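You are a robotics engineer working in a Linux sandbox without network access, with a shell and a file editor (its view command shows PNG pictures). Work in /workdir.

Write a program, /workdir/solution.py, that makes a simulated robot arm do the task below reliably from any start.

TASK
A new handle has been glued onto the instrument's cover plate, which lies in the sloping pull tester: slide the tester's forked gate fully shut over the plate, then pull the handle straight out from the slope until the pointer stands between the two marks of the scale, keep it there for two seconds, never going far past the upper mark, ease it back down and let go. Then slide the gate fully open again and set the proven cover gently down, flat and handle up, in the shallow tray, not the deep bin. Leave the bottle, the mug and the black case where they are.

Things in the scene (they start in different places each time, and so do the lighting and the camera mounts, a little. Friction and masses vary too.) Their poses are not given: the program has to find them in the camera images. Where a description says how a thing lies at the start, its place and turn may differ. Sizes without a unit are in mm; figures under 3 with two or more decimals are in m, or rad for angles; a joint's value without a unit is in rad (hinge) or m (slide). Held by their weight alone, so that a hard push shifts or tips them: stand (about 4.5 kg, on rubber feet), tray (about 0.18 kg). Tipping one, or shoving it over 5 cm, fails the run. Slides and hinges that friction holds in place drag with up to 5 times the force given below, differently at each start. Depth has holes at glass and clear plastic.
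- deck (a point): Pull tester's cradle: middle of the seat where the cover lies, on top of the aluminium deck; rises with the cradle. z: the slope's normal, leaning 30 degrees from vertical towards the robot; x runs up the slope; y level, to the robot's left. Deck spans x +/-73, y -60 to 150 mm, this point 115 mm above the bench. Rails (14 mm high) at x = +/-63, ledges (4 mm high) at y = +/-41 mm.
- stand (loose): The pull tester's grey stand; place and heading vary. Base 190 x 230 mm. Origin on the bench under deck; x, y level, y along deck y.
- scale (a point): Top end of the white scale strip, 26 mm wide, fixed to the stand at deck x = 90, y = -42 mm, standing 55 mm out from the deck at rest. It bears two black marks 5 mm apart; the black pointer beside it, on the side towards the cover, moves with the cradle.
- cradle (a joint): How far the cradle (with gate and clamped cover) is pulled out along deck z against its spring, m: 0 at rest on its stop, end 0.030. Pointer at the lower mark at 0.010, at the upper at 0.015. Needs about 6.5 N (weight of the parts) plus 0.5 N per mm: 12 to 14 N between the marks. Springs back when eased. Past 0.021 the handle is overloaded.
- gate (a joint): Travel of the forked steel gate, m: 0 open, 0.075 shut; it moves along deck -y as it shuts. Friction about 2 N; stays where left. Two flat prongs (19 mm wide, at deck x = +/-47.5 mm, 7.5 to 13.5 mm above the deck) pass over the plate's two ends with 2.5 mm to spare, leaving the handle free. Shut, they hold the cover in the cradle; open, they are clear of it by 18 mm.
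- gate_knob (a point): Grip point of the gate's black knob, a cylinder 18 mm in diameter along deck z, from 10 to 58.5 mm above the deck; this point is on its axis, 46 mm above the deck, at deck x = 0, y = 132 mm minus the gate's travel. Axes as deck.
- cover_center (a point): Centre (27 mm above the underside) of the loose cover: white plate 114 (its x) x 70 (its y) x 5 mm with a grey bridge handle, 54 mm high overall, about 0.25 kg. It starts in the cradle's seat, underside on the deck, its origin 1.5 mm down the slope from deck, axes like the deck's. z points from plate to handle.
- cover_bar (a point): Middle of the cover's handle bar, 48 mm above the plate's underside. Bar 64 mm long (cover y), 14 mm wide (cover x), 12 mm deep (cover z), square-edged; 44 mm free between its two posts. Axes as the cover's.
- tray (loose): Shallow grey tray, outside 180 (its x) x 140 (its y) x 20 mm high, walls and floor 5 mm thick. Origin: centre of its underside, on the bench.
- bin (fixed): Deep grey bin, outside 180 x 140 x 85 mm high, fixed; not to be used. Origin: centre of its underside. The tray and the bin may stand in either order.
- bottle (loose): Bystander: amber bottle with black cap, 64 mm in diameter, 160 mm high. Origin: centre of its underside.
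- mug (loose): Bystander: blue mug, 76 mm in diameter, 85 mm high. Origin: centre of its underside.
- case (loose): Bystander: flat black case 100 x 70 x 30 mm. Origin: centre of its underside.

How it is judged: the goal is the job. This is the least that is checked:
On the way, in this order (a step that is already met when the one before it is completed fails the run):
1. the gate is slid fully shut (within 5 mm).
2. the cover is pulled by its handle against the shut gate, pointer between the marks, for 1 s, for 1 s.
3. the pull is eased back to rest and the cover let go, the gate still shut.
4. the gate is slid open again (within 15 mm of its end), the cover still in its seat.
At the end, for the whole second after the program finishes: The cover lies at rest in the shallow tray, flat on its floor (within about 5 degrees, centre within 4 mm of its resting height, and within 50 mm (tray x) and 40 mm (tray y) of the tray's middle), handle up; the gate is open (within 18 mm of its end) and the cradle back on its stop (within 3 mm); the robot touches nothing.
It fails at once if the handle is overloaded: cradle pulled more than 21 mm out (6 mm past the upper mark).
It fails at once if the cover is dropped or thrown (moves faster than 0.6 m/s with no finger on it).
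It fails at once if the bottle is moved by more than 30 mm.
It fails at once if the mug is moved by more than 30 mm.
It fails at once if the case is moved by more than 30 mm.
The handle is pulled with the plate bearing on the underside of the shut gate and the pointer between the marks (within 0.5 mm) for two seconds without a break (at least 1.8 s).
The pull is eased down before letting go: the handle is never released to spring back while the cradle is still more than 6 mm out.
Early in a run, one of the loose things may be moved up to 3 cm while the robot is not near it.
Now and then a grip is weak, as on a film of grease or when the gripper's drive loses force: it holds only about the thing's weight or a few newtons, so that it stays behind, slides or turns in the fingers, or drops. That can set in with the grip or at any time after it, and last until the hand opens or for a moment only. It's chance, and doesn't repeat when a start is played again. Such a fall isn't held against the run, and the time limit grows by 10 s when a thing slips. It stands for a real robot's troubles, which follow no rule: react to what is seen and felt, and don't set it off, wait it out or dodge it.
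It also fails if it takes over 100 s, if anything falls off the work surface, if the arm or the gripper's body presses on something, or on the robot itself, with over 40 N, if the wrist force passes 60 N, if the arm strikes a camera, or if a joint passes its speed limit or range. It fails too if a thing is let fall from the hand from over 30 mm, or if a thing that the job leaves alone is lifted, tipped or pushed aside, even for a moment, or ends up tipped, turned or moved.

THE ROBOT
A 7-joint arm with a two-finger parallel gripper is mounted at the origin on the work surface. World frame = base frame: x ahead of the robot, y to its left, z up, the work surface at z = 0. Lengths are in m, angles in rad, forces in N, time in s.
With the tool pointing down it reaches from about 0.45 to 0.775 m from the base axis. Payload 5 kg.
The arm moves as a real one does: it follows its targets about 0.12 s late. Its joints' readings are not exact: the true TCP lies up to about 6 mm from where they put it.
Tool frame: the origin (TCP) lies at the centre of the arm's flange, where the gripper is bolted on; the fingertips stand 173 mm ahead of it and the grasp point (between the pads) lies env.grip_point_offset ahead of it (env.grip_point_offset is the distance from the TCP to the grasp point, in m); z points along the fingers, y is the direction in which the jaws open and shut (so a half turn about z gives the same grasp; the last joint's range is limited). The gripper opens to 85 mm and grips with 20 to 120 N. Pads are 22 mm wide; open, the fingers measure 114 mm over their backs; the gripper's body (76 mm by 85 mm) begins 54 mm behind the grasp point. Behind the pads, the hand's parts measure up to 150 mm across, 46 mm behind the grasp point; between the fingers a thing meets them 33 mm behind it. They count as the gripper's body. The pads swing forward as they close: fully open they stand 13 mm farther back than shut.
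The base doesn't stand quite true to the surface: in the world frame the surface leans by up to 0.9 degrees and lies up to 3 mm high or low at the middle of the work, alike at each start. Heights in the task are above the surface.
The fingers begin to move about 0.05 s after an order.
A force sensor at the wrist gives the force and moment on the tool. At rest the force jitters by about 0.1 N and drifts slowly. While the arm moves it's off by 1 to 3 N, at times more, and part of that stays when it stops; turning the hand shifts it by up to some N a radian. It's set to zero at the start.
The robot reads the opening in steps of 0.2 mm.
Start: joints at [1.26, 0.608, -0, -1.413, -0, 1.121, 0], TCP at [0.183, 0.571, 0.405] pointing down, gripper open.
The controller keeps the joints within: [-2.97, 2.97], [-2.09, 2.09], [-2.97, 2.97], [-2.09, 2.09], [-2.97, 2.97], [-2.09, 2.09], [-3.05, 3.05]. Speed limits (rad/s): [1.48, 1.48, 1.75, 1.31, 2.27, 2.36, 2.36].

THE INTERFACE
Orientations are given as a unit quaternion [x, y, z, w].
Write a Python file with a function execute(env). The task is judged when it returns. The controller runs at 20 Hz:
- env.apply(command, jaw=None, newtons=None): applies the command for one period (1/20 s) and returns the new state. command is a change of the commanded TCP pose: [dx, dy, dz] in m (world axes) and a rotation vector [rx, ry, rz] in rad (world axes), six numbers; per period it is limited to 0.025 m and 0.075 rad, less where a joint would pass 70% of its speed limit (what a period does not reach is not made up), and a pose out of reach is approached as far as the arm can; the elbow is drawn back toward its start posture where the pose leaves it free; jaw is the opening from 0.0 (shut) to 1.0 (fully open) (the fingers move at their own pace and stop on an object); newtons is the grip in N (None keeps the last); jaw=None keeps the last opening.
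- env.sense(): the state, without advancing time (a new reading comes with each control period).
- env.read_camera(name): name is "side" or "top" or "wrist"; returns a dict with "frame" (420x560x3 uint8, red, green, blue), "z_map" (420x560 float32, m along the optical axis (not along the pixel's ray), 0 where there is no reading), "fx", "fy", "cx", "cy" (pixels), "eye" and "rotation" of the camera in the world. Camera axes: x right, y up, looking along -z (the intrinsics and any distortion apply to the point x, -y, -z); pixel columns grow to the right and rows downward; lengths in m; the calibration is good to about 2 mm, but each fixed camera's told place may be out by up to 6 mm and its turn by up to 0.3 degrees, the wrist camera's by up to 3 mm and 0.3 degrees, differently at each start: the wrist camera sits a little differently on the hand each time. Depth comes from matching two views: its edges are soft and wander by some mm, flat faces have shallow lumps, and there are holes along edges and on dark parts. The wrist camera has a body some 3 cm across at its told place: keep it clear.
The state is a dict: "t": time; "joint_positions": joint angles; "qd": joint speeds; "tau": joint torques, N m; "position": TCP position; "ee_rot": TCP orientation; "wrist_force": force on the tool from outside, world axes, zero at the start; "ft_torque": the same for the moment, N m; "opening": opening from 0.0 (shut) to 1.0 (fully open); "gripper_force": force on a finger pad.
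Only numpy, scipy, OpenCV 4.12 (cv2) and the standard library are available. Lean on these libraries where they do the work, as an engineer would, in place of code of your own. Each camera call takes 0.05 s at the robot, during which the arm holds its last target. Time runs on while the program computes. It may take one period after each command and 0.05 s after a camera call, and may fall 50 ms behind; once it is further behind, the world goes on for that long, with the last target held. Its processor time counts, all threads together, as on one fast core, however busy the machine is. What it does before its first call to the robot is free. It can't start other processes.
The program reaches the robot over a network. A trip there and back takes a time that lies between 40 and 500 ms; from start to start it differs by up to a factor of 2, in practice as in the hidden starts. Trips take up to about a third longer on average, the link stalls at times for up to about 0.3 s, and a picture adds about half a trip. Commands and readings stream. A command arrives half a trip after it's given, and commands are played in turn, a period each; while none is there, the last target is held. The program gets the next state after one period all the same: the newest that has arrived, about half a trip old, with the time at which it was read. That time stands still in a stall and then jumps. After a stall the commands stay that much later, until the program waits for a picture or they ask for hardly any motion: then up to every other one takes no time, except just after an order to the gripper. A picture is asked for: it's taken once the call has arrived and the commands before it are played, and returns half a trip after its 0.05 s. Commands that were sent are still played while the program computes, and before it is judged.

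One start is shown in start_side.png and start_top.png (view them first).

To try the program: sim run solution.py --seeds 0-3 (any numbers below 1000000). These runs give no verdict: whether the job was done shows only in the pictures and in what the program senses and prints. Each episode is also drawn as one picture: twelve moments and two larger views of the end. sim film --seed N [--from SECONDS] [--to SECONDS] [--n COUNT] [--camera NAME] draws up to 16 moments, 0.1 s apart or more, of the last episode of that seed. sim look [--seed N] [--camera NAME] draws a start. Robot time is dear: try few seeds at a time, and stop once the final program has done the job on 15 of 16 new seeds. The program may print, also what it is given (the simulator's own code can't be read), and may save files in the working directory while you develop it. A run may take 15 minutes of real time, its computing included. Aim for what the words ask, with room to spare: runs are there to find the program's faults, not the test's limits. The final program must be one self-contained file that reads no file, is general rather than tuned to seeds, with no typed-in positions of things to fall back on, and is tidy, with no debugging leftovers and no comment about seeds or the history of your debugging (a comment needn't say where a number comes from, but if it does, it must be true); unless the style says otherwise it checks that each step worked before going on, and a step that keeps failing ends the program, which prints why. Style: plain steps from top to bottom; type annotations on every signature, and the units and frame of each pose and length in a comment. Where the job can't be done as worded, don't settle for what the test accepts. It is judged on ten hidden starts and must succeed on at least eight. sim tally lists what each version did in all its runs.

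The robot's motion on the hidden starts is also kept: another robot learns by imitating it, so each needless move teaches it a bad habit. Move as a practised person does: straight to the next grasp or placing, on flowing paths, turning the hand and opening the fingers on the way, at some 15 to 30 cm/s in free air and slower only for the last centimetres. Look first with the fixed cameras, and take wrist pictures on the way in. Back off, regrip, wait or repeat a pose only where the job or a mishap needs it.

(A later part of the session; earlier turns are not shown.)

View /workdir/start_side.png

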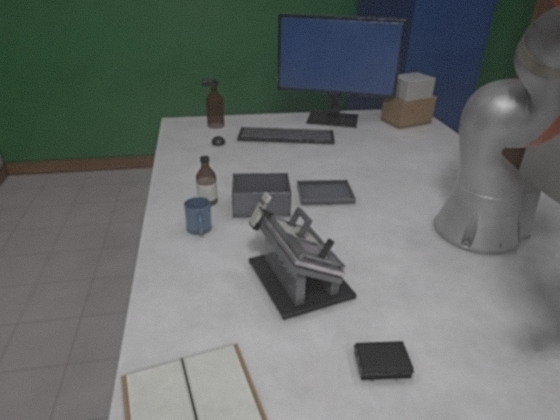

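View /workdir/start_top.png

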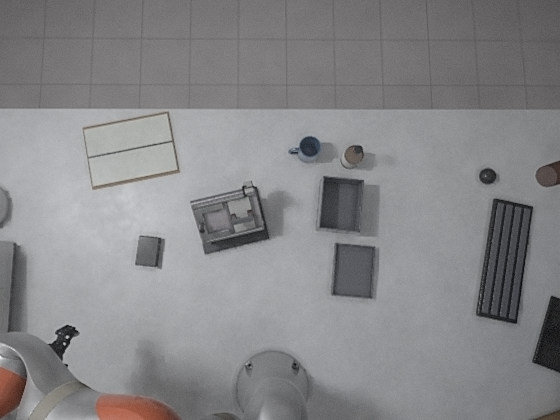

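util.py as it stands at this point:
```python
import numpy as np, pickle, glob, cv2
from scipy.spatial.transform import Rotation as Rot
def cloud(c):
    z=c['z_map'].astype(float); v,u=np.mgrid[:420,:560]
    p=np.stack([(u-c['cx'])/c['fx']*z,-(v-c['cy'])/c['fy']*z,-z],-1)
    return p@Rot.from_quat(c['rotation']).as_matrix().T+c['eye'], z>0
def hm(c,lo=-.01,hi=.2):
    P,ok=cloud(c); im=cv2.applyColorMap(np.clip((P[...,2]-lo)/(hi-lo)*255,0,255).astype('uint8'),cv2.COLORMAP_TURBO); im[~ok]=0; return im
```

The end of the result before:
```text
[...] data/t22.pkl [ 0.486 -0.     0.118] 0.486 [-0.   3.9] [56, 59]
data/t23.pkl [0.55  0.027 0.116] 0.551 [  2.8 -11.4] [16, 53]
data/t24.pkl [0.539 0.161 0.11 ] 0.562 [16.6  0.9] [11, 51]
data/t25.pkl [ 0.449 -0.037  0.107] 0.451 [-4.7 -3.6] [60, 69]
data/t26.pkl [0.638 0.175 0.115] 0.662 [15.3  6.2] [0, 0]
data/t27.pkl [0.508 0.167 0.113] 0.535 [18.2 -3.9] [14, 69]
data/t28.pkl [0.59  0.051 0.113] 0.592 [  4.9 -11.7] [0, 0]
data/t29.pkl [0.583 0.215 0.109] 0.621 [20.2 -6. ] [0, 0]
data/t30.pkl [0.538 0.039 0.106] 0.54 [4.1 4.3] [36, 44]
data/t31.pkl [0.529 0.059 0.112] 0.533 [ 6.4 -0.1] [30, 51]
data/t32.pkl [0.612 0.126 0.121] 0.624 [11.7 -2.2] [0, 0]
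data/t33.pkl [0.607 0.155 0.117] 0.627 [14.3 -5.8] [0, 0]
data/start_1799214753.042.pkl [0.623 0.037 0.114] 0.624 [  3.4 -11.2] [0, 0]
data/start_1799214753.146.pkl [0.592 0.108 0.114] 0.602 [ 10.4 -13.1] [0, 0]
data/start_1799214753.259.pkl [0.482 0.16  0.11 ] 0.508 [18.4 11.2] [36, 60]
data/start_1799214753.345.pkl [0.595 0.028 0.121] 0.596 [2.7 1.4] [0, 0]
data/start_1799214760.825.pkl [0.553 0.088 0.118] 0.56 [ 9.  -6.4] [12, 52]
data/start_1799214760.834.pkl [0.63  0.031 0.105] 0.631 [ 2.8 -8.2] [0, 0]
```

```bash
cd /workdir; cat coarse.py > ex1.py; cat >> ex1.py <<'E'
import pickle,time
def execute(env):
    s=env.sense(); G=env.grip_point_offset
    st={'p':s['position'].copy(),'R':Rot.from_quat(s['ee_rot'])}; log=[]; pics=[]
    def step(p,R,jaw=None):
        s=env.apply(np.r_[p-st['p'],(R*st['R'].inv()).as_rotvec()],jaw=jaw); st['p'],st['R']=p,R; log.append((p,R.as_quat(),s)); return s
    def move(g,R,jaw=None,v=.2):
        R0=st['R']; g0=st['p']+R0.apply([0,0,G]); w=(R*R0.inv()).as_rotvec()
        n=int(20*1.5*max(np.linalg.norm(g-g0)/v,np.linalg.norm(w)/.5,.4))
        for i in range(1,n+1):
            u=i/n;u=u*u*(3-2*u); Ri=Rot.from_rotvec(w*u)*R0
            step(g0+(g-g0)*u-Ri.apply([0,0,G]),Ri,jaw)
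    def snap(n=0):
        for i in range(n): step(st['p'],st['R'])
        c=env.read_camera('wrist'); s=env.sense(); pics.append((c,s)); print(round(s['t'],2),s['joint_positions'].round(2),((s['position']-st['p'])*1e3).round(1),np.degrees((Rot.from_quat(s['ee_rot'])*st['R'].inv()).magnitude()).round(2),s['wrist_force'].round(1),round(s['opening'],3))
    top=env.read_camera('top'); p,R,co,yaw,_=coarse(top)
    def hand(ph): return R*Rot.from_euler('x',-ph,degrees=True)*Rot.from_matrix([[0,1,0],[1,0,0],[0,0,-1]])
    move(p+R.apply([0,.15,.13]),hand(25),.6); snap(); snap(10)
    move(p+R.apply([0,.132,.09]),hand(25)); snap(6)
    move(p+R.apply([0,.057,.085]),hand(25)); snap(6)
    move(p+R.apply([0,0,.085]),hand(25),.16); snap(6)
    move(p+R.apply([0,0,.085]),hand(40)); snap(6)
    pickle.dump(dict(top=top,pics=pics,log=log,deck=(p,R.as_quat())),open(f'data/ex1_{top["eye"][0]:.4f}.pkl','wb'))
E
sim run ex1.py --seeds 0-1; python3 - <<'E'
from util import *
for k,f in enumerate(sorted(glob.glob('data/ex1*'))):
    d=pickle.load(open(f,'rb')); print(f)
    ims=[c['frame'][...,::-1] for c,s in d['pics']]
    cv2.imwrite(f'pics/w{k}.png',np.vstack([np.hstack(ims[:3]),np.hstack(ims[3:]),np.hstack([hm(d['pics'][i][0],.05,.22) for i in(1,3,4)])]))
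E
```

View /workdir/pics/w0.png

View /workdir/pics/w1.png

```text
seed 0: ran (10.98 s)
  peaks (forces smoothed over 0.04 s; joint_speed as a share of its limit): {'wrist_N': 1.61, 'joint_speed': 0.29}
  printed:
    4.47 [ 0.85  0.72 -0.36 -1.51 -0.53  0.98 -0.37] [-0.3  0.2  0.1] 0.03 [ 0.   0.1 -0.9] 0.599
    5.14 [ 0.85  0.72 -0.36 -1.51 -0.53  0.98 -0.37] [ 0. -0.  0.] 0.0 [-0.1 -0.  -0.5] 0.599
    6.22 [ 0.81  0.78 -0.37 -1.51 -0.53  0.9  -0.37] [-0.  0.  0.] 0.0 [-0.  -0.  -0.5] 0.599
    7.29 [ 0.76  0.71 -0.41 -1.67 -0.59  0.76 -0.38] [0. 0. 0.] 0.0 [-0.   0.2 -0.5] 0.599
    8.36 [ 0.71  0.66 -0.45 -1.78 -0.63  0.66 -0.4 ] [0. 0. 0.] 0.0 [ 0.1 -0.  -0.3] 0.16
    9.65 [ 0.78  0.82 -0.48 -1.62 -0.63  0.95 -0.33] [ 0. -0.  0.] 0.0 [ 0.2 -0.3 -0.5] 0.16
seed 1: ran (9.85 s)
  peaks (forces smoothed over 0.04 s; joint_speed as a share of its limit): {'wrist_N': 12.43, 'joint_speed': 0.24}
  printed:
    3.01 [ 1.26  0.47 -0.31 -1.94 -0.72  0.87 -0.15] [-0.1  0.2  0.1] 0.05 [-0.5  0.5  0.2] 0.599
    3.74 [ 1.27  0.47 -0.31 -1.94 -0.72  0.87 -0.15] [0. 0. 0.] 0.0 [-0.3  0.7  0.4] 0.599
    4.9 [ 1.23  0.55 -0.34 -1.95 -0.75  0.76 -0.13] [-0. -0.  0.] 0.0 [-0.3  0.6  0.5] 0.599
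    6.05 [ 1.17  0.5  -0.42 -2.09 -0.86  0.63 -0.12] [-0.  0.  0.] 0.0 [-0.2  0.6  0.4] 0.599
    7.17 [ 1.07  0.49 -0.45 -2.09 -0.88  0.57 -0.2 ] [18.8 17.6  3.2] 0.96 [-0.   0.7  0.3] 0.16
    8.49 [ 1.15  0.65 -0.44 -1.96 -0.82  0.84 -0.14] [18.4 17.3  3. ] 1.01 [-0.1  0.8  0.3] 0.16
seed 0 drawn, picture: /workdir/pics/film_32_0.png
seed 1 drawn, picture: /workdir/pics/film_32_1.png
2 run
data/ex1_0.4321.pkl
data/ex1_0.4495.pkl
```

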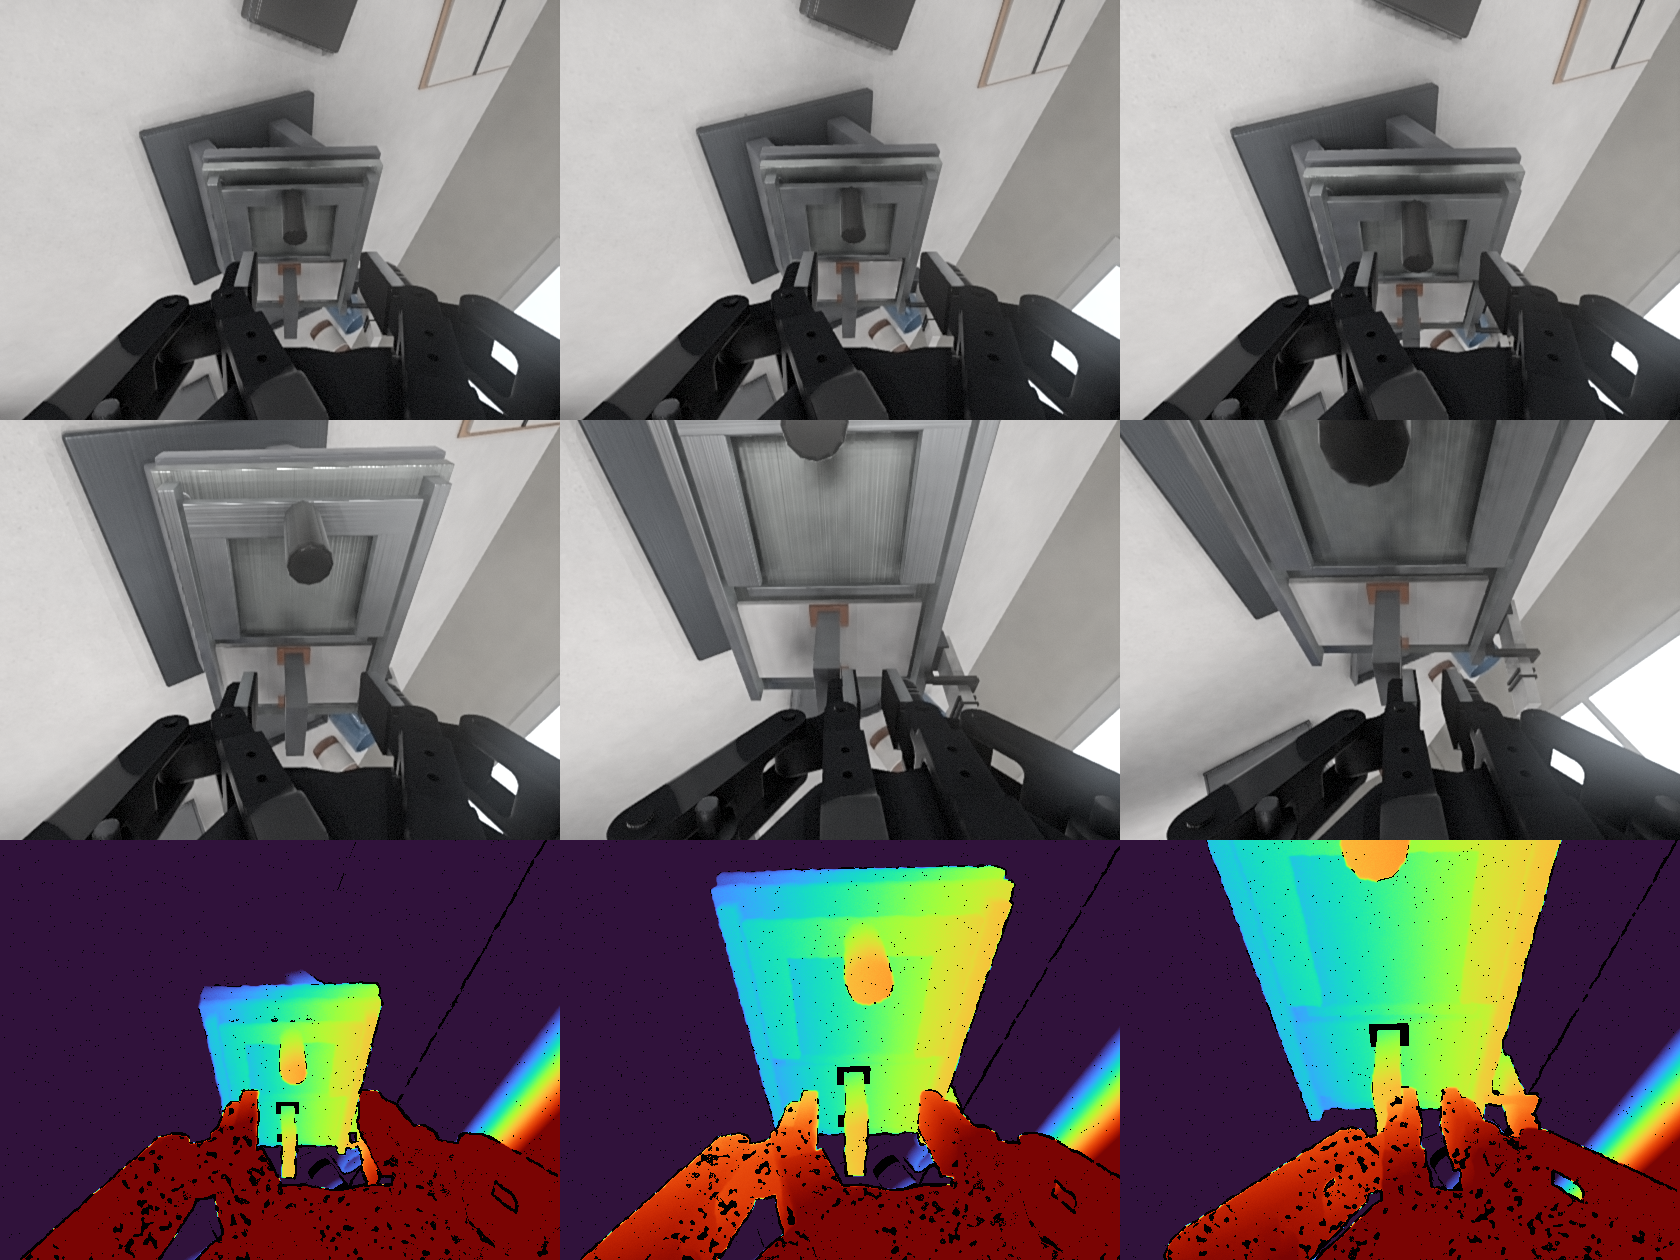

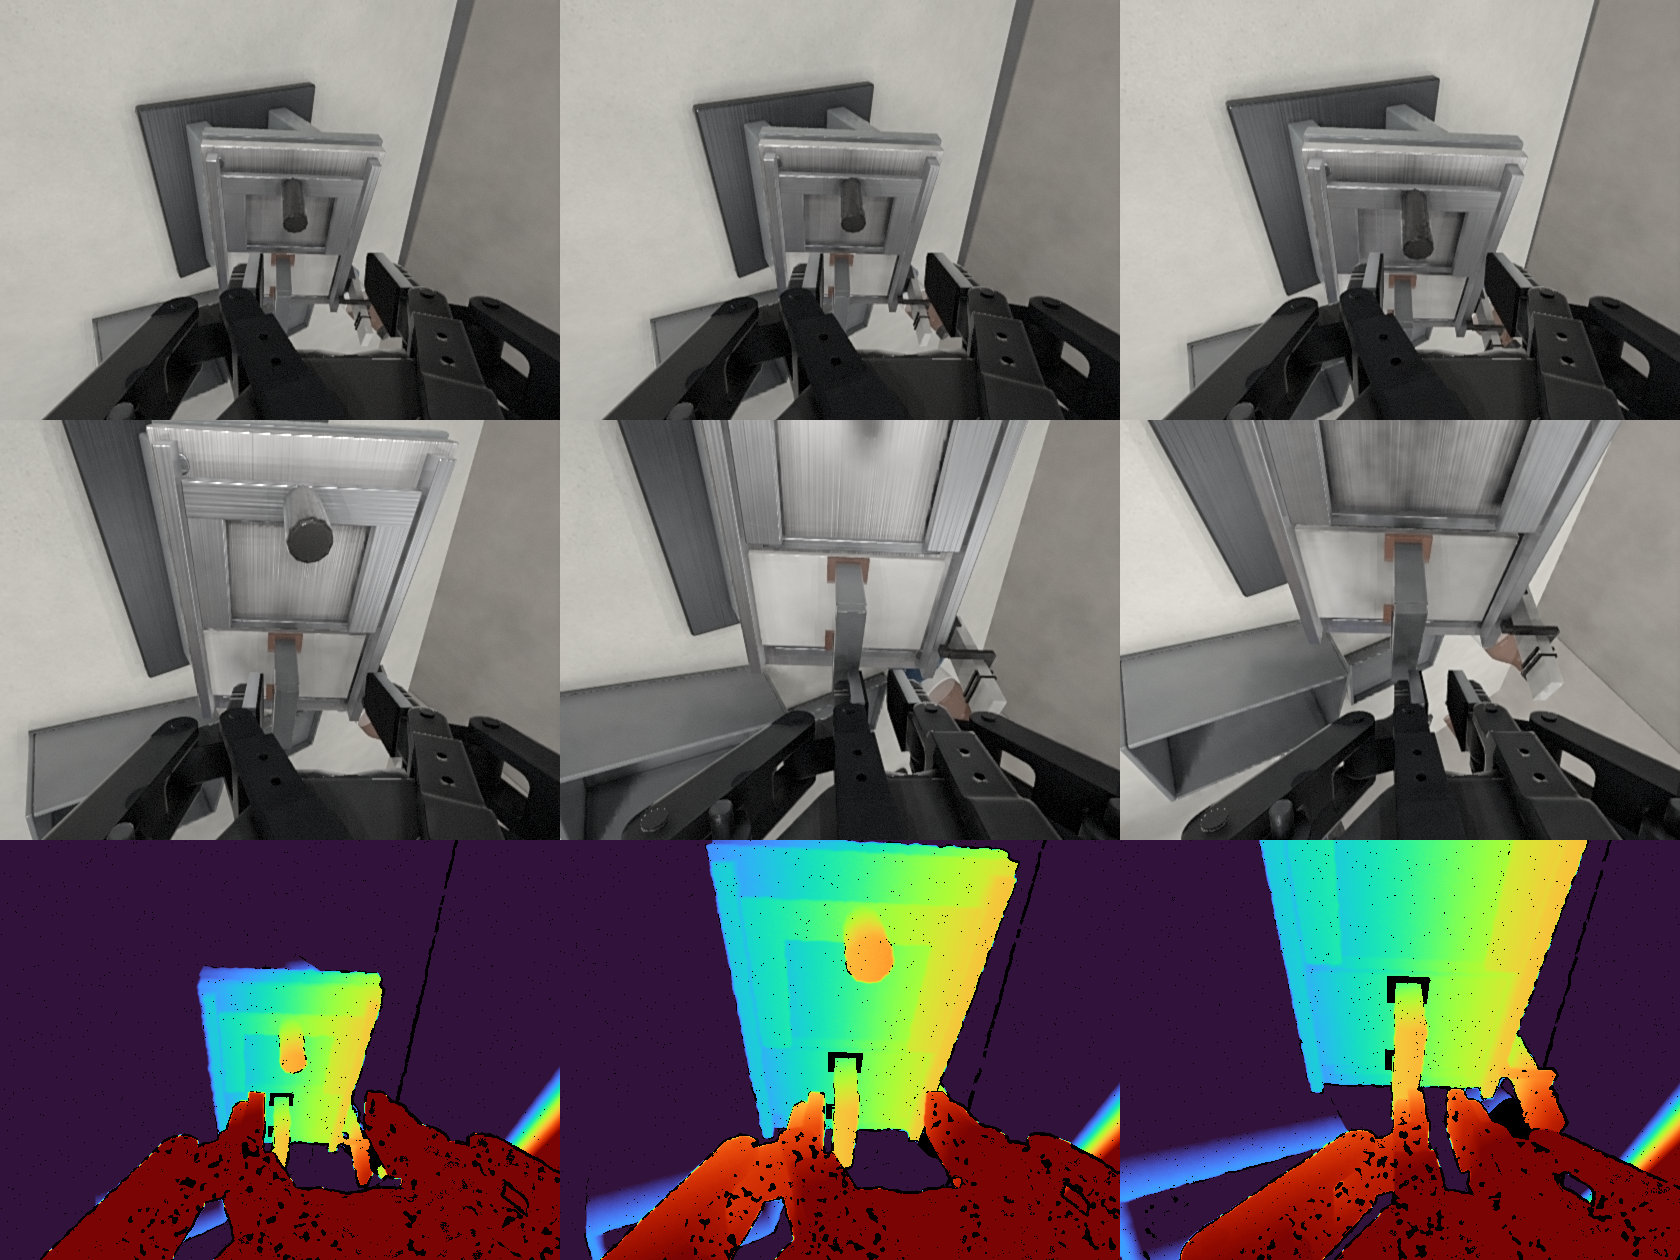

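```bash
cd /workdir; cat > fit0.py <<'E'
from util import *
from scipy.optimize import least_squares
def box(P,lo,hi):
    lo,hi=np.array(lo)/1e3,np.array(hi)/1e3
    q=abs(P-(lo+hi)/2)-(hi-lo)/2
    return np.linalg.norm(np.maximum(q,0),axis=1)+np.minimum(q.max(1),0)
def sdf(P):
    A=P.copy();A[:,0]=abs(A[:,0])
    r=np.hypot(P[:,0],P[:,1]-.132)-.009; h=abs(P[:,2]-.03425)-.02425
    kn=np.hypot(np.maximum(r,0),np.maximum(h,0))+np.minimum(np.maximum(r,h),0)
    C=P+[.0015,0,0];C[:,1]=abs(C[:,1])
    return np.min([box(P,(-73,-60,-8),(73,150,0)),box(A,(59,-60,0),(67,140,14)),box(A,(38,53,7.5),(57,140,13.5)),box(A,(-57,120,7.5),(57,142,13.5)),kn,box(C,(-57,-35,0),(57,35,5)),box(C,(-7,22,0),(7,32,54)),box(C,(-7,-32,42),(7,32,54))],0)
def fit(c,p,R):
    P,ok=cloud(c); P=P[ok&(c['z_map']>.0)][::5]
    for sc in(.006,.002,.001):
        Q=R.inv().apply(P-p); Q=Q[abs(sdf(Q))<sc*3]
        x=least_squares(lambda x:sdf(Rot.from_rotvec(x[3:]).inv().apply(Q-x[:3])),np.zeros(6),loss='cauchy',f_scale=sc/2,x_scale=[1,1,1,10,10,10]).x
        p=p+R.apply(x[:3]);R=R*Rot.from_rotvec(x[3:])
    return p,R
def ortho(c,p,R,s=4):
    P,ok=cloud(c); Q=R.inv().apply(P[ok]-p)*1e3; col=c['frame'][ok][:,::-1]
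    k=(abs(Q[:,0]-10)<100)&(abs(Q[:,1]-45)<125)&(Q[:,2]>-30)&(Q[:,2]<62); Q=Q[k];col=col[k]
    im=np.zeros((250*s,200*s,3),'uint8'); cm=cv2.applyColorMap(np.clip((Q[:,2]+10)/35*255,0,255).astype('uint8')[:,None],cv2.COLORMAP_TURBO)[:,0]
    for i in np.argsort(Q[:,2]): cv2.circle(im,(int((Q[i,0]+90)*s),int((170-Q[i,1])*s)),2,cm[i].tolist(),-1)
    for x in range(-80,110,20): cv2.line(im,((x+90)*s,0),((x+90)*s,250*s),(255,255,255),1); cv2.putText(im,str(x),((x+90)*s,12),0,.4,(255,255,255))
    for y in range(-60,170,20): cv2.line(im,(0,(170-y)*s),(200*s,(170-y)*s),(255,255,255),1); cv2.putText(im,str(y),(0,(170-y)*s),0,.4,(255,255,255))
    return im
if __name__=='__main__':
  for f in sorted(glob.glob('data/ex1*')):
    d=pickle.load(open(f,'rb')); p0,R0=d['deck'][0],Rot.from_quat(d['deck'][1]); ims=[]
    for c,s in d['pics']:
        p,R=fit(c,p0,R0); print((R0.inv().apply(p-p0)*1e3).round(1),np.degrees((R0.inv()*R).as_rotvec()).round(2)); ims.append((c,p,R))
  cv2.imwrite('pics/a.png',np.hstack([ortho(*ims[3]),ortho(*ims[4])]))
  a=[cv2.resize(ims[i][0]['frame'][150:330,350:500,::-1],None,fx=6,fy=6,interpolation=cv2.INTER_CUBIC) for i in(4,5)]
  cv2.imwrite('pics/b.png',np.hstack(a))
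E
python3 fit0.py
```

View /workdir/pics/a.png

View /workdir/pics/b.png

```text
[ -3.2 -11.2   5.3] [1.76 0.37 1.08]
[ -3.3 -11.4   5.3] [1.76 0.33 1.04]
[-2.8 -2.7  9.5] [-0.16  0.28  1.28]
[ -2.1 -11.3  19.9] [-4.03  0.3   1.21]
[ -1.6 -14.9   6.4] [1.7  0.17 1.19]
[ 2.5 -4.8 15.6] [ 1.96 -4.06  3.73]
[-11.5   2.3  19. ] [-5.97  0.79 -2.49]
[-11.2   2.3  19.2] [-6.03  0.94 -2.41]
[-11.2   2.   20.3] [-6.38  1.03 -2.53]
[-10.8   0.5   6.9] [-0.51  0.47 -2.56]
[-9.4  0.3 14.7] [-1.11 -6.58 -2.49]
[-5.4  1.  16.3] [-0.53 -4.04  3.36]
```

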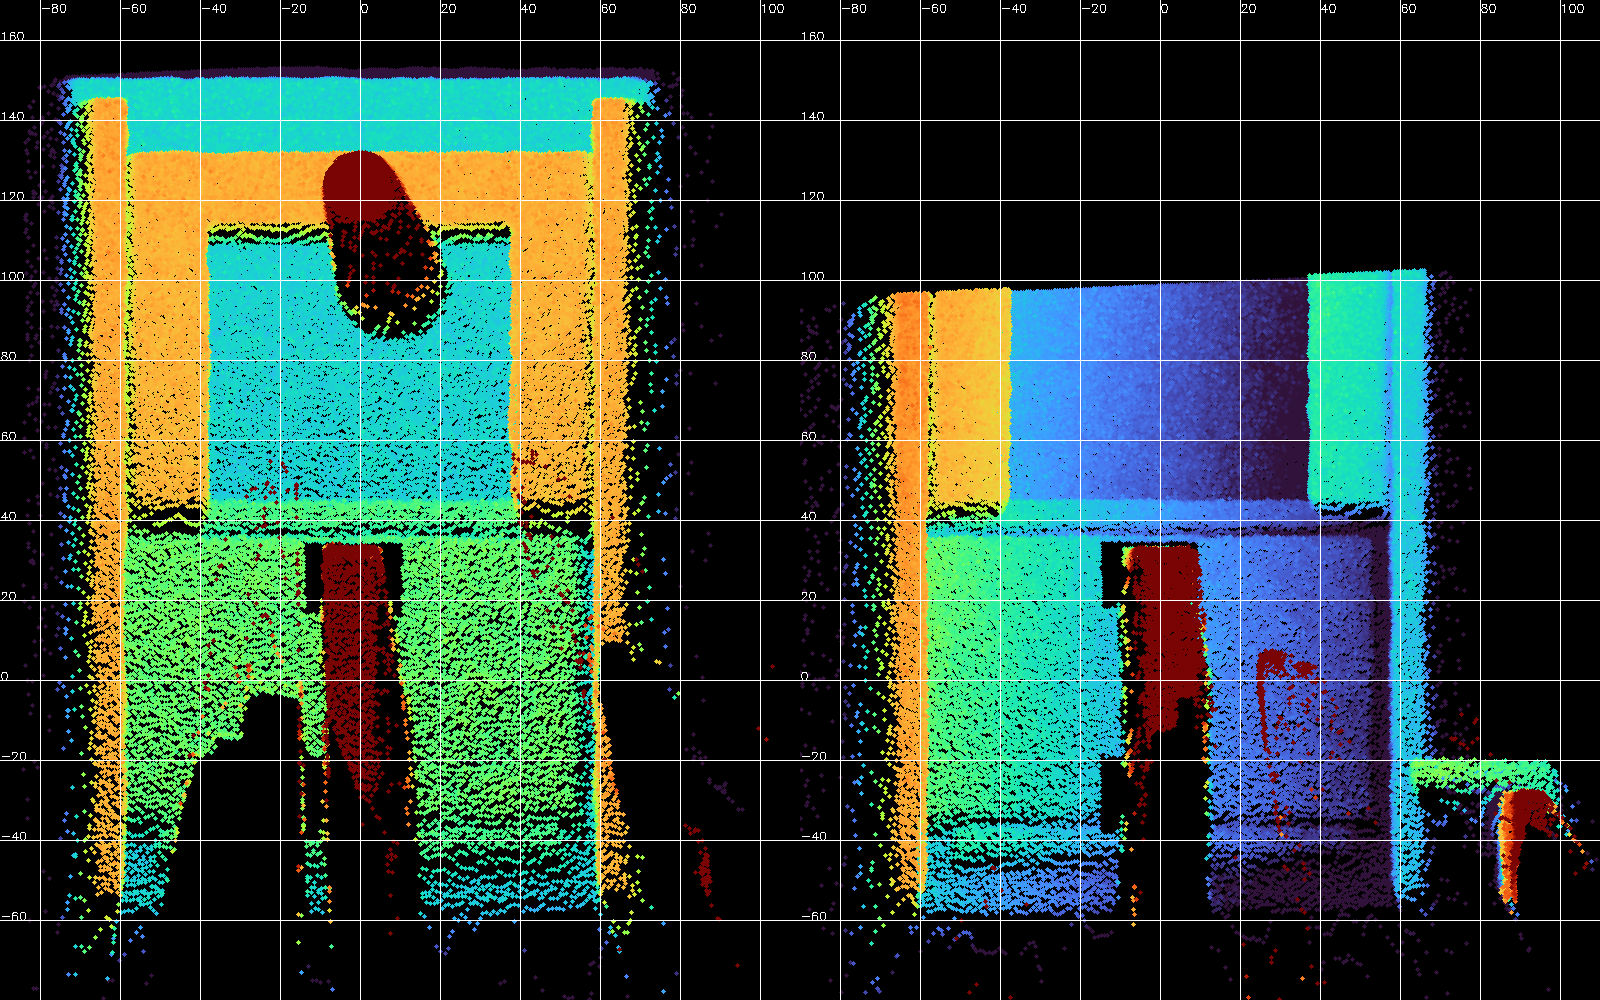

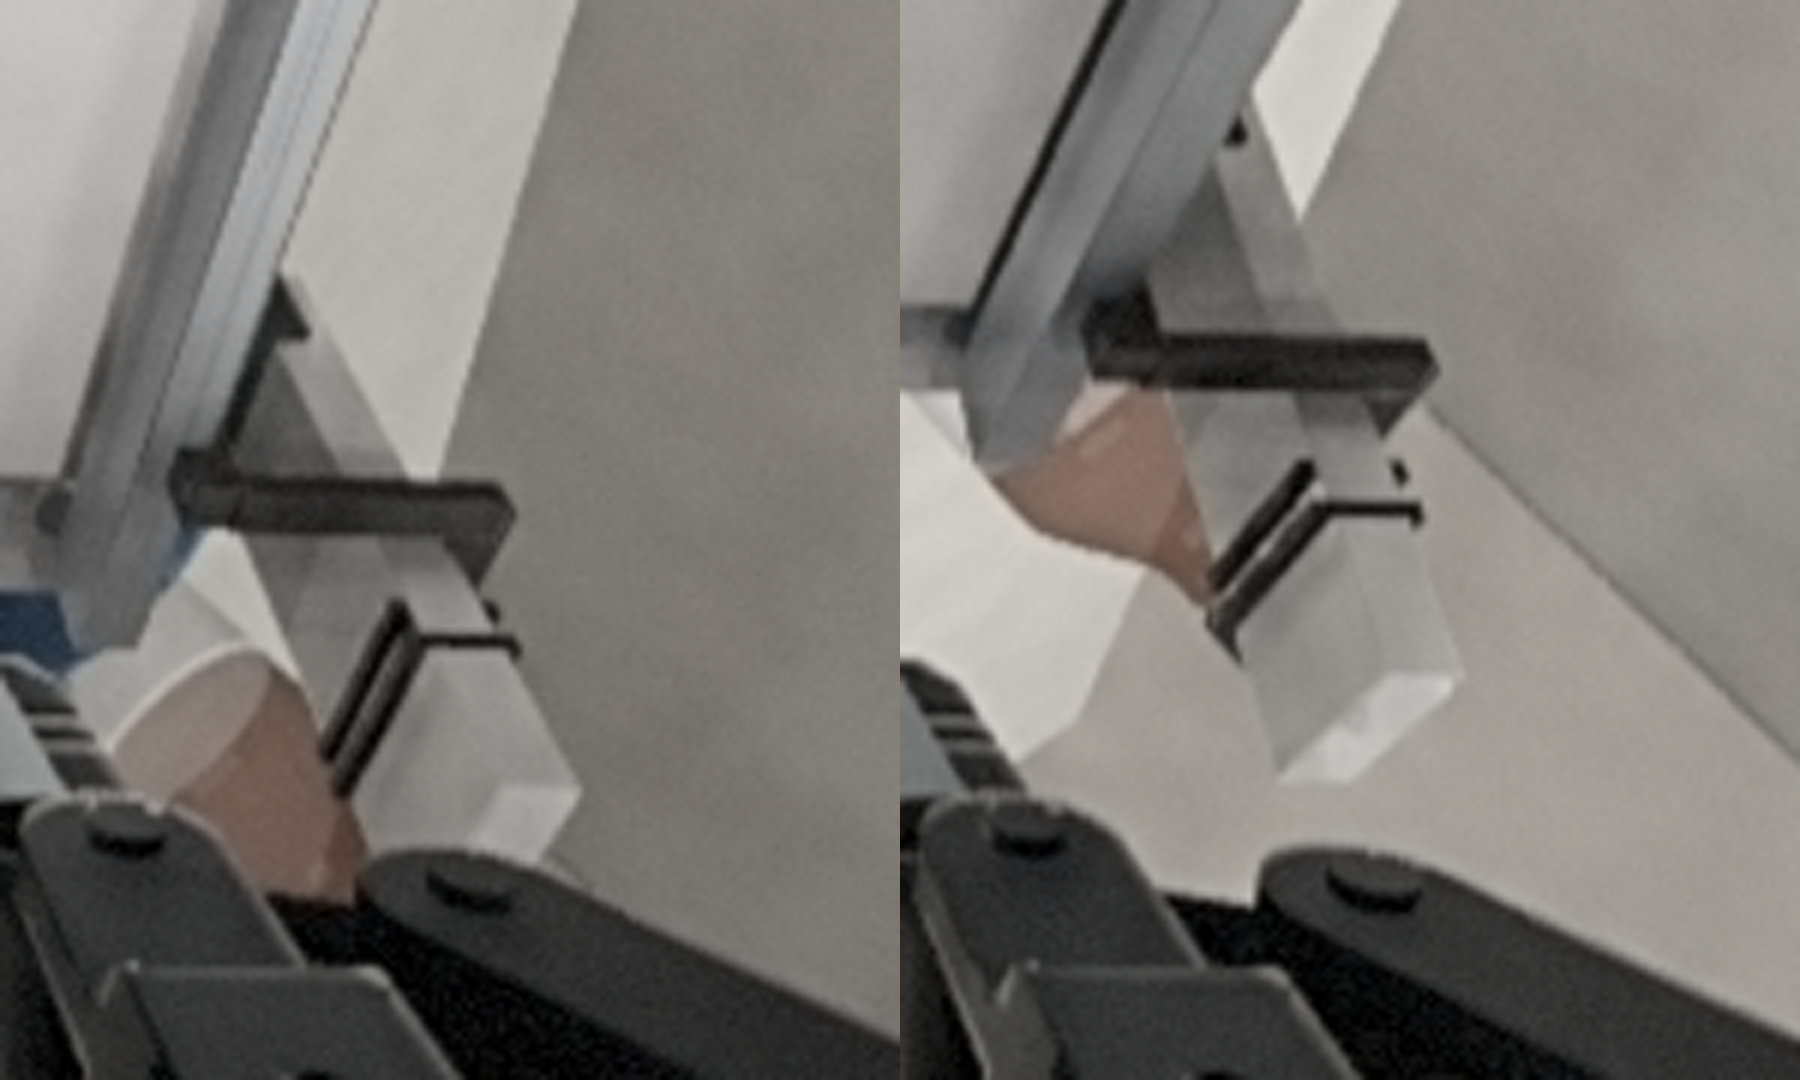

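```bash
cd /workdir; cat > fit1.py <<'E'
from util import *
import time
from fit0 import ortho
from scipy.optimize import least_squares
B=np.array([(0,73,-60,150,0),(58.5,67.5,-55,145,14),(38,57,53,141,13.5),(0,57,123,141,13.5),(0,57,37.5,44.5,4),(-57,57,-35,35,5),(-7,7,-32,32,54)])/1e3
def sdf(P,g):
    x,y,z=P.T; ax=abs(x); X=np.array([ax]*5+[x+.0015]*2); Y=np.array([y,y,y+g,y+g,abs(y),y,y])
    lo=B[:,0].copy(); lo[lo==0]=-1
    a=np.maximum(lo[:,None]-X,X-B[:,1:2]); b=np.maximum(B[:,2:3]-Y,Y-B[:,3:4]); c=z-B[:,4:5]
    r=np.hypot(x,y+g-.132)-.009
    a=np.vstack([a,r]);b=np.vstack([b,-np.ones_like(r)]);c=np.vstack([c,z-.0585])
    return (np.sqrt(np.maximum(a,0)**2+np.maximum(b,0)**2+np.maximum(c,0)**2)+np.minimum(np.maximum(np.maximum(a,b),c),0)).min(0)
def fit(c,s,p,R,g=0.005):
    P,ok=cloud(c); T=Rot.from_quat(s['ee_rot']).inv().apply(P[ok]-s['position']); P=P[ok][(T[:,2]>.178)|(T[:,0]>.03)]
    for sc,nd in((.012,4),(.004,4),(.001,6)):
        Q=R.inv().apply(P-p); Q=Q[(Q[:,2]>-.003-sc*1.5)]; Q=Q[(abs(Q[:,0])<.075+3*sc)&(abs(Q[:,1]-.045)<.107+3*sc)&(Q[:,2]<.1)]; Q=Q[::max(1,len(Q)//(1500 if nd==4 else 4000))]
        up=R.inv().apply([0,0,1])
        rv=(lambda x:x[4:]) if nd==6 else (lambda x:x[4]*up)
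        r=least_squares(lambda x:sdf((Q-x[:3])@Rot.from_rotvec(rv(x)).as_matrix(),g+x[3]),np.zeros(nd+1),loss='cauchy',f_scale=sc/2,x_scale=[1,1,1,1,10,10,10][:nd+1],ftol=1e-4,max_nfev=20); x=r.x
        p=p+R.apply(x[:3]);R=R*Rot.from_rotvec(rv(x));g+=x[3]
    return p,R,g,np.mean(abs(r.fun)<.001)
if __name__=='__main__':
  for f in sorted(glob.glob('data/ex1*')):
    d=pickle.load(open(f,'rb')); p0,R0=d['deck'][0],Rot.from_quat(d['deck'][1]); ims=[]
    for c,s in d['pics']:
        t=time.time();p,R,g,q=fit(c,s,p0,R0); print((R0.inv().apply(p-p0)*1e3).round(1),np.degrees((R0.inv()*R).as_rotvec()).round(2),round(g*1e3,1),round(q,2),round(time.time()-t,2)); ims.append((c,p,R))
  cv2.imwrite('pics/a.png',np.hstack([ortho(*ims[2]),ortho(*ims[4])]))
  out=[]
  for c,p,R in ims[4:]:
    x,z=np.meshgrid(np.arange(55,110,.1),np.arange(60,-5,-.1))
    for yy in(-29,-22):
        W=p+R.apply(np.stack([x,x*0+yy,z],-1).reshape(-1,3)/1e3); C=Rot.from_quat(c['rotation']).inv().apply(W-c['eye'])
        u=(c['cx']+c['fx']*C[:,0]/-C[:,2]).reshape(x.shape);v=(c['cy']-c['fy']*C[:,1]/-C[:,2]).reshape(x.shape)
        im=cv2.remap(c['frame'][...,::-1].copy(),u.astype('f4'),v.astype('f4'),cv2.INTER_CUBIC)
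        for k in range(0,60,10): cv2.line(im,(0,600-k*10),(550,600-k*10),(0,0,255),1);cv2.line(im,(50+k*10,0),(50+k*10,650),(0,0,255),1)
        out.append(im)
  cv2.imwrite('pics/b.png',np.hstack(out))
E
python3 fit1.py
```

View /workdir/pics/a.png

View /workdir/pics/b.png

```text
[ -3.  -11.    5.3] [1.74 0.36 1.18] 2.6 0.84 0.47
[ -2.9 -11.1   5.3] [1.76 0.32 1.24] 2.5 0.85 0.28
[ -2.8 -11.6   5.3] [1.72 0.29 1.18] 2.6 0.86 0.37
[ -2.2 -11.9   6. ] [1.73 0.25 1.1 ] 2.5 0.88 0.23
[ -1.8 -14.6   6.4] [1.72 0.17 0.99] 1.4 0.86 0.35
[ -2.2 -14.4   5.8] [1.73 0.21 1.18] 2.0 0.87 0.46
[-11.3   1.2   5.9] [-0.48  0.58 -2.42] 10.1 0.84 0.34
[-11.4   1.1   5.9] [-0.45  0.57 -2.38] 10.1 0.83 0.27
[-11.2   0.7   6.1] [-0.52  0.59 -2.49] 10.0 0.87 0.24
[-10.6   0.5   6.9] [-0.52  0.46 -2.53] 9.9 0.88 0.27
[-9.9  0.5  7.5] [-0.55  0.38 -2.44] 10.6 0.87 0.3
[-10.6   0.6   6.9] [-0.54  0.46 -2.39] 9.3 0.88 0.31
```

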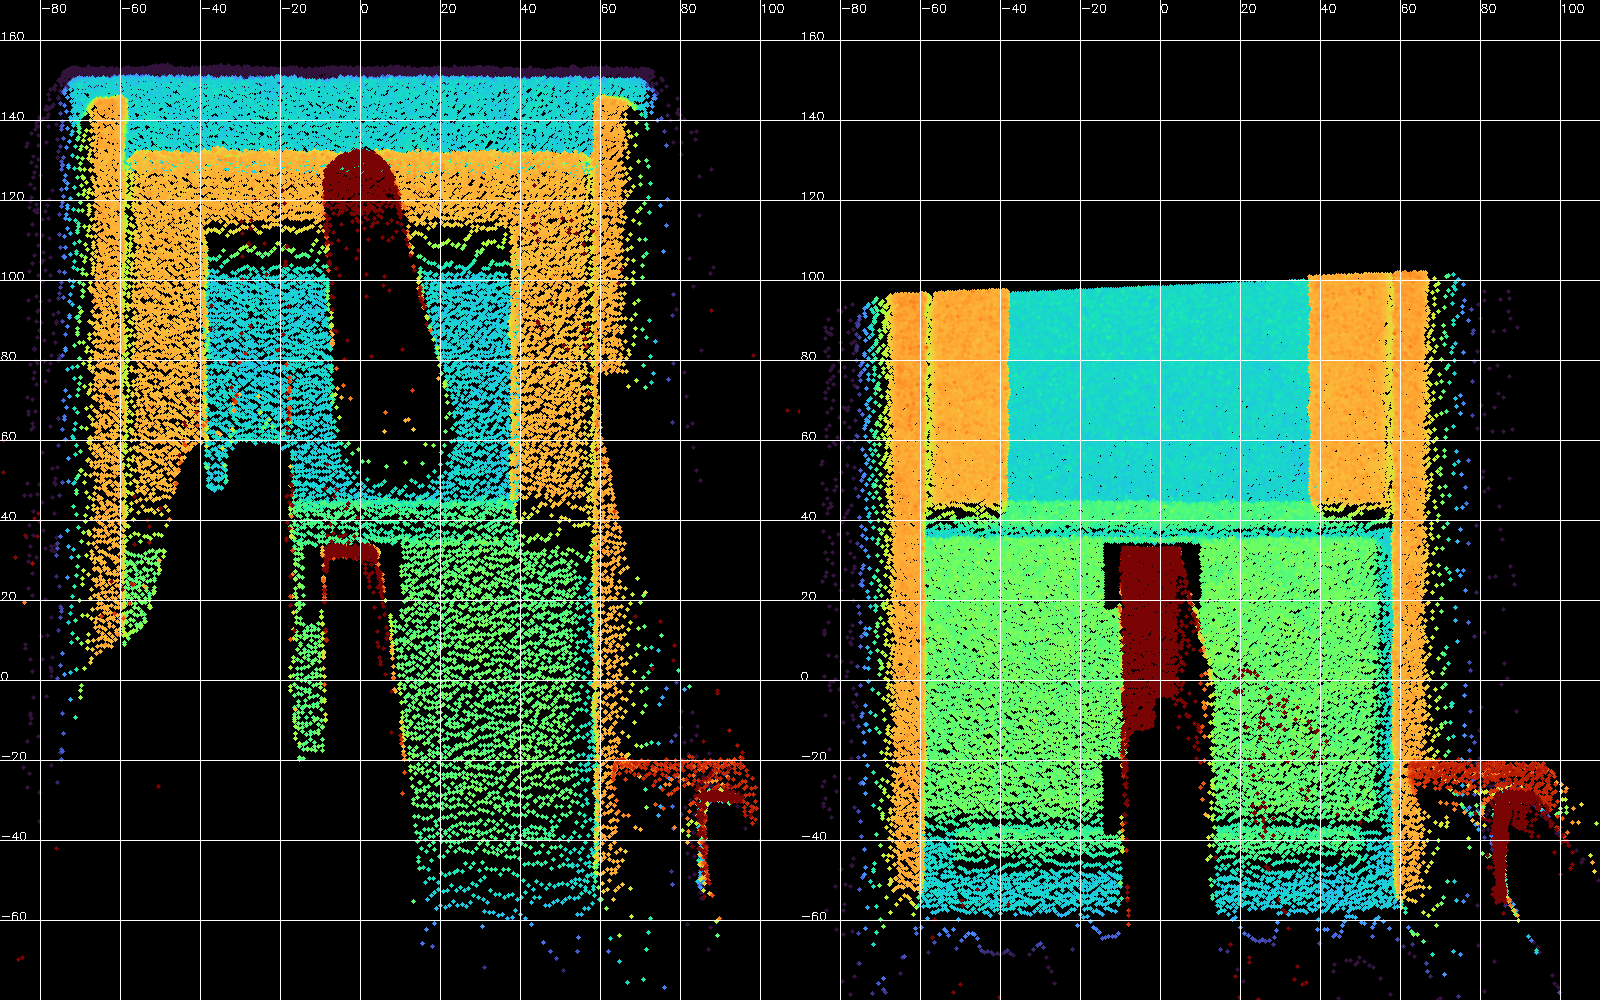

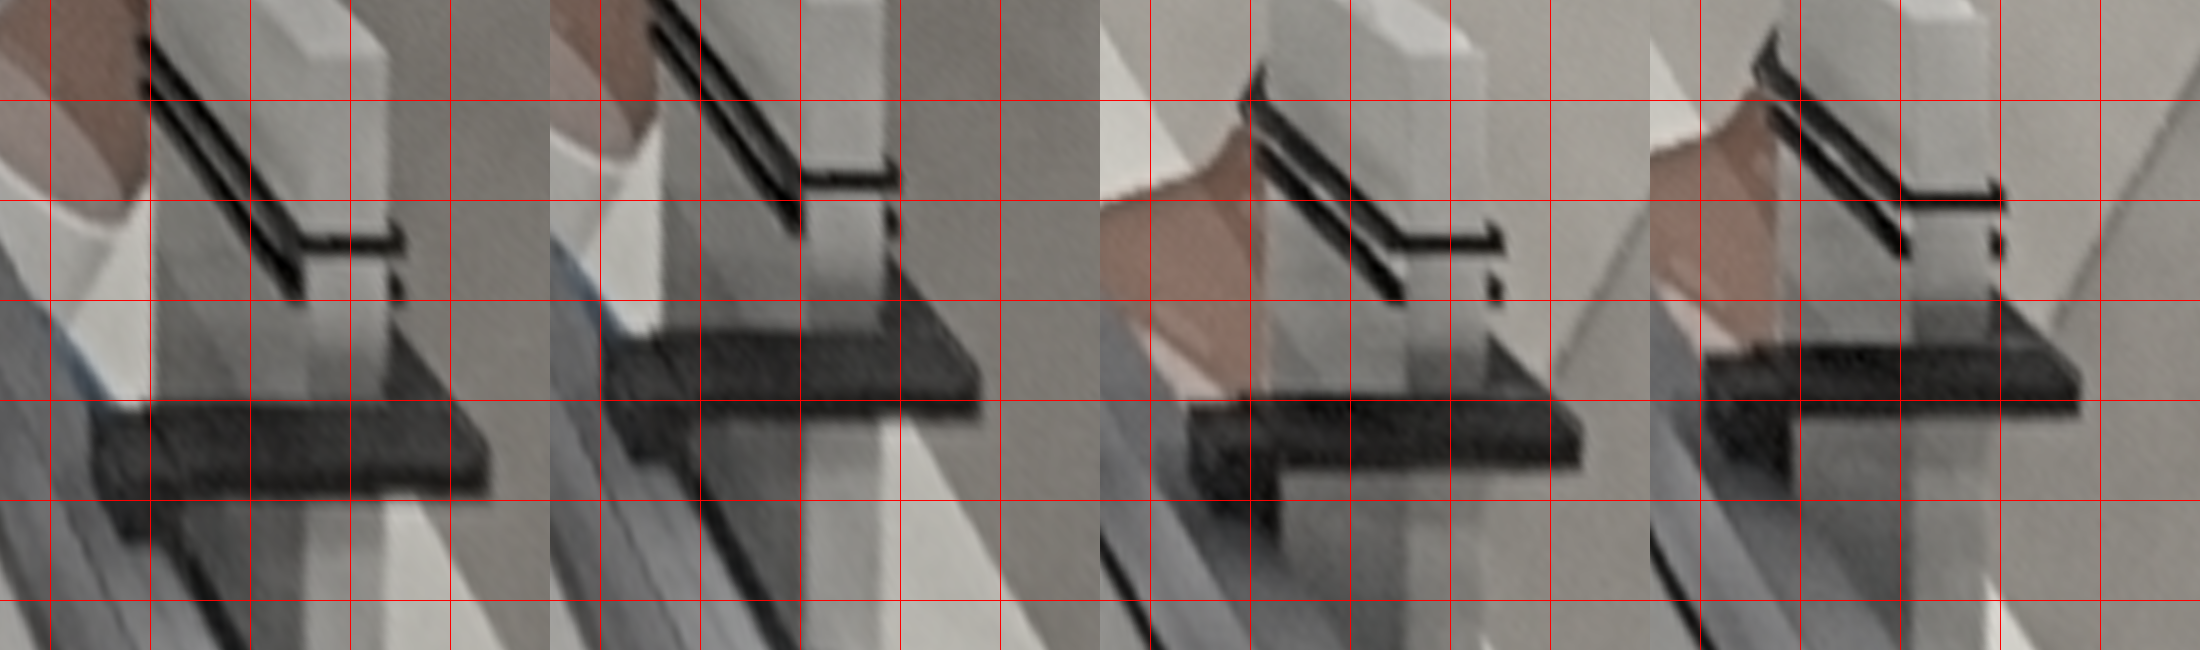

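```bash
cd /workdir; python3 - <<'E'
from util import *
L=[(d['wrist'],d['s']) for d in (pickle.load(open(f,'rb')) for f in sorted(glob.glob('data/start*')))]
for f in sorted(glob.glob('data/ex1*')): L+=pickle.load(open(f,'rb'))['pics']
ims=[]
for c,s in L:
    P,ok=cloud(c); T=Rot.from_quat(s['ee_rot']).inv().apply(P[ok]-s['position'])*1e3
    h=s['opening']*42.5; tip=173-13*(h/42.5)**2
    o=[]
    for sg in(1,-1):
        k=(abs(T[:,0])<7)&(T[:,2]>tip-28)&(T[:,2]<tip-6)&(abs(T[:,1]*sg-h)<6)
        k2=(abs(T[:,0]-11)<5)&(T[:,2]>tip-20)&(T[:,2]<tip-5)&(abs(T[:,1]*sg-h-4)<3)
        o+=[k.sum(),np.median(T[k,1]).round(2) if k.any() else 0,np.median(T[k2,0]).round(1)]
    print(np.round(c['eye'][0],4),round(h,1),*o,'mid',round((o[1]+o[4])/2,2),'half',round((o[1]-o[4])/2,2))
    im=np.zeros((400,600,3),'uint8'); k=(T[:,2]>135)&(T[:,2]<176)&(abs(T[:,0])<20)&(abs(T[:,1])<59)
    for x,y,z in T[k]: im[int(100-x*5),int(300+y*5)]=255; im[int(399-(z-135)*4.8),int(300+y*5)]=(0,255,0)
    ims.append(im)
cv2.imwrite('pics/a.png',np.vstack([np.hstack(ims[:3]),np.hstack([ims[6],ims[12],ims[10]])]))
E
```

View /workdir/pics/a.png

```text
0.1874 42.5 811 44.88 9.3 278 -40.55 9.2 mid 2.17 half 42.72
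0.1874 42.5 732 44.14 8.7 342 -40.99 9.0 mid 1.57 half 42.56
0.1874 42.5 779 41.81 9.9 314 -43.43 9.7 mid -0.81 half 42.62
0.1874 42.5 749 43.97 10.6 323 -41.42 11.0 mid 1.27 half 42.7
0.1874 42.5 772 44.57 11.7 227 -40.98 12.9 mid 1.8 half 42.78
0.1874 42.5 791 44.05 11.3 258 -41.53 11.4 mid 1.26 half 42.79
0.3102 25.5 464 24.02 11.3 77 -27.32 11.4 mid -1.65 half 25.67
0.3112 25.5 478 24.77 9.9 90 -26.52 9.6 mid -0.88 half 25.64
0.3343 25.5 463 24.79 9.8 88 -26.66 9.6 mid -0.94 half 25.72
0.3514 25.5 477 24.81 9.9 88 -26.63 9.6 mid -0.91 half 25.72
0.3812 6.8 206 5.94 9.8 26 -6.77 10.1 mid -0.41 half 6.36
0.3929 6.8 233 5.99 9.8 11 -6.93 10.0 mid -0.47 half 6.46
0.5524 25.5 406 27.0 9.6 57 -24.5 9.3 mid 1.25 half 25.75
0.5535 25.5 435 27.95 9.3 74 -23.45 9.0 mid 2.25 half 25.7
0.5697 25.5 390 27.77 9.4 86 -23.58 9.1 mid 2.1 half 25.67
0.5576 25.5 424 27.89 9.5 81 -23.62 8.9 mid 2.13 half 25.76
0.5466 6.8 248 9.03 9.2 85 -11.81 9.3 mid -1.39 half 10.42
0.5657 6.8 290 8.97 9.3 106 -11.59 9.2 mid -1.31 half 10.28
```

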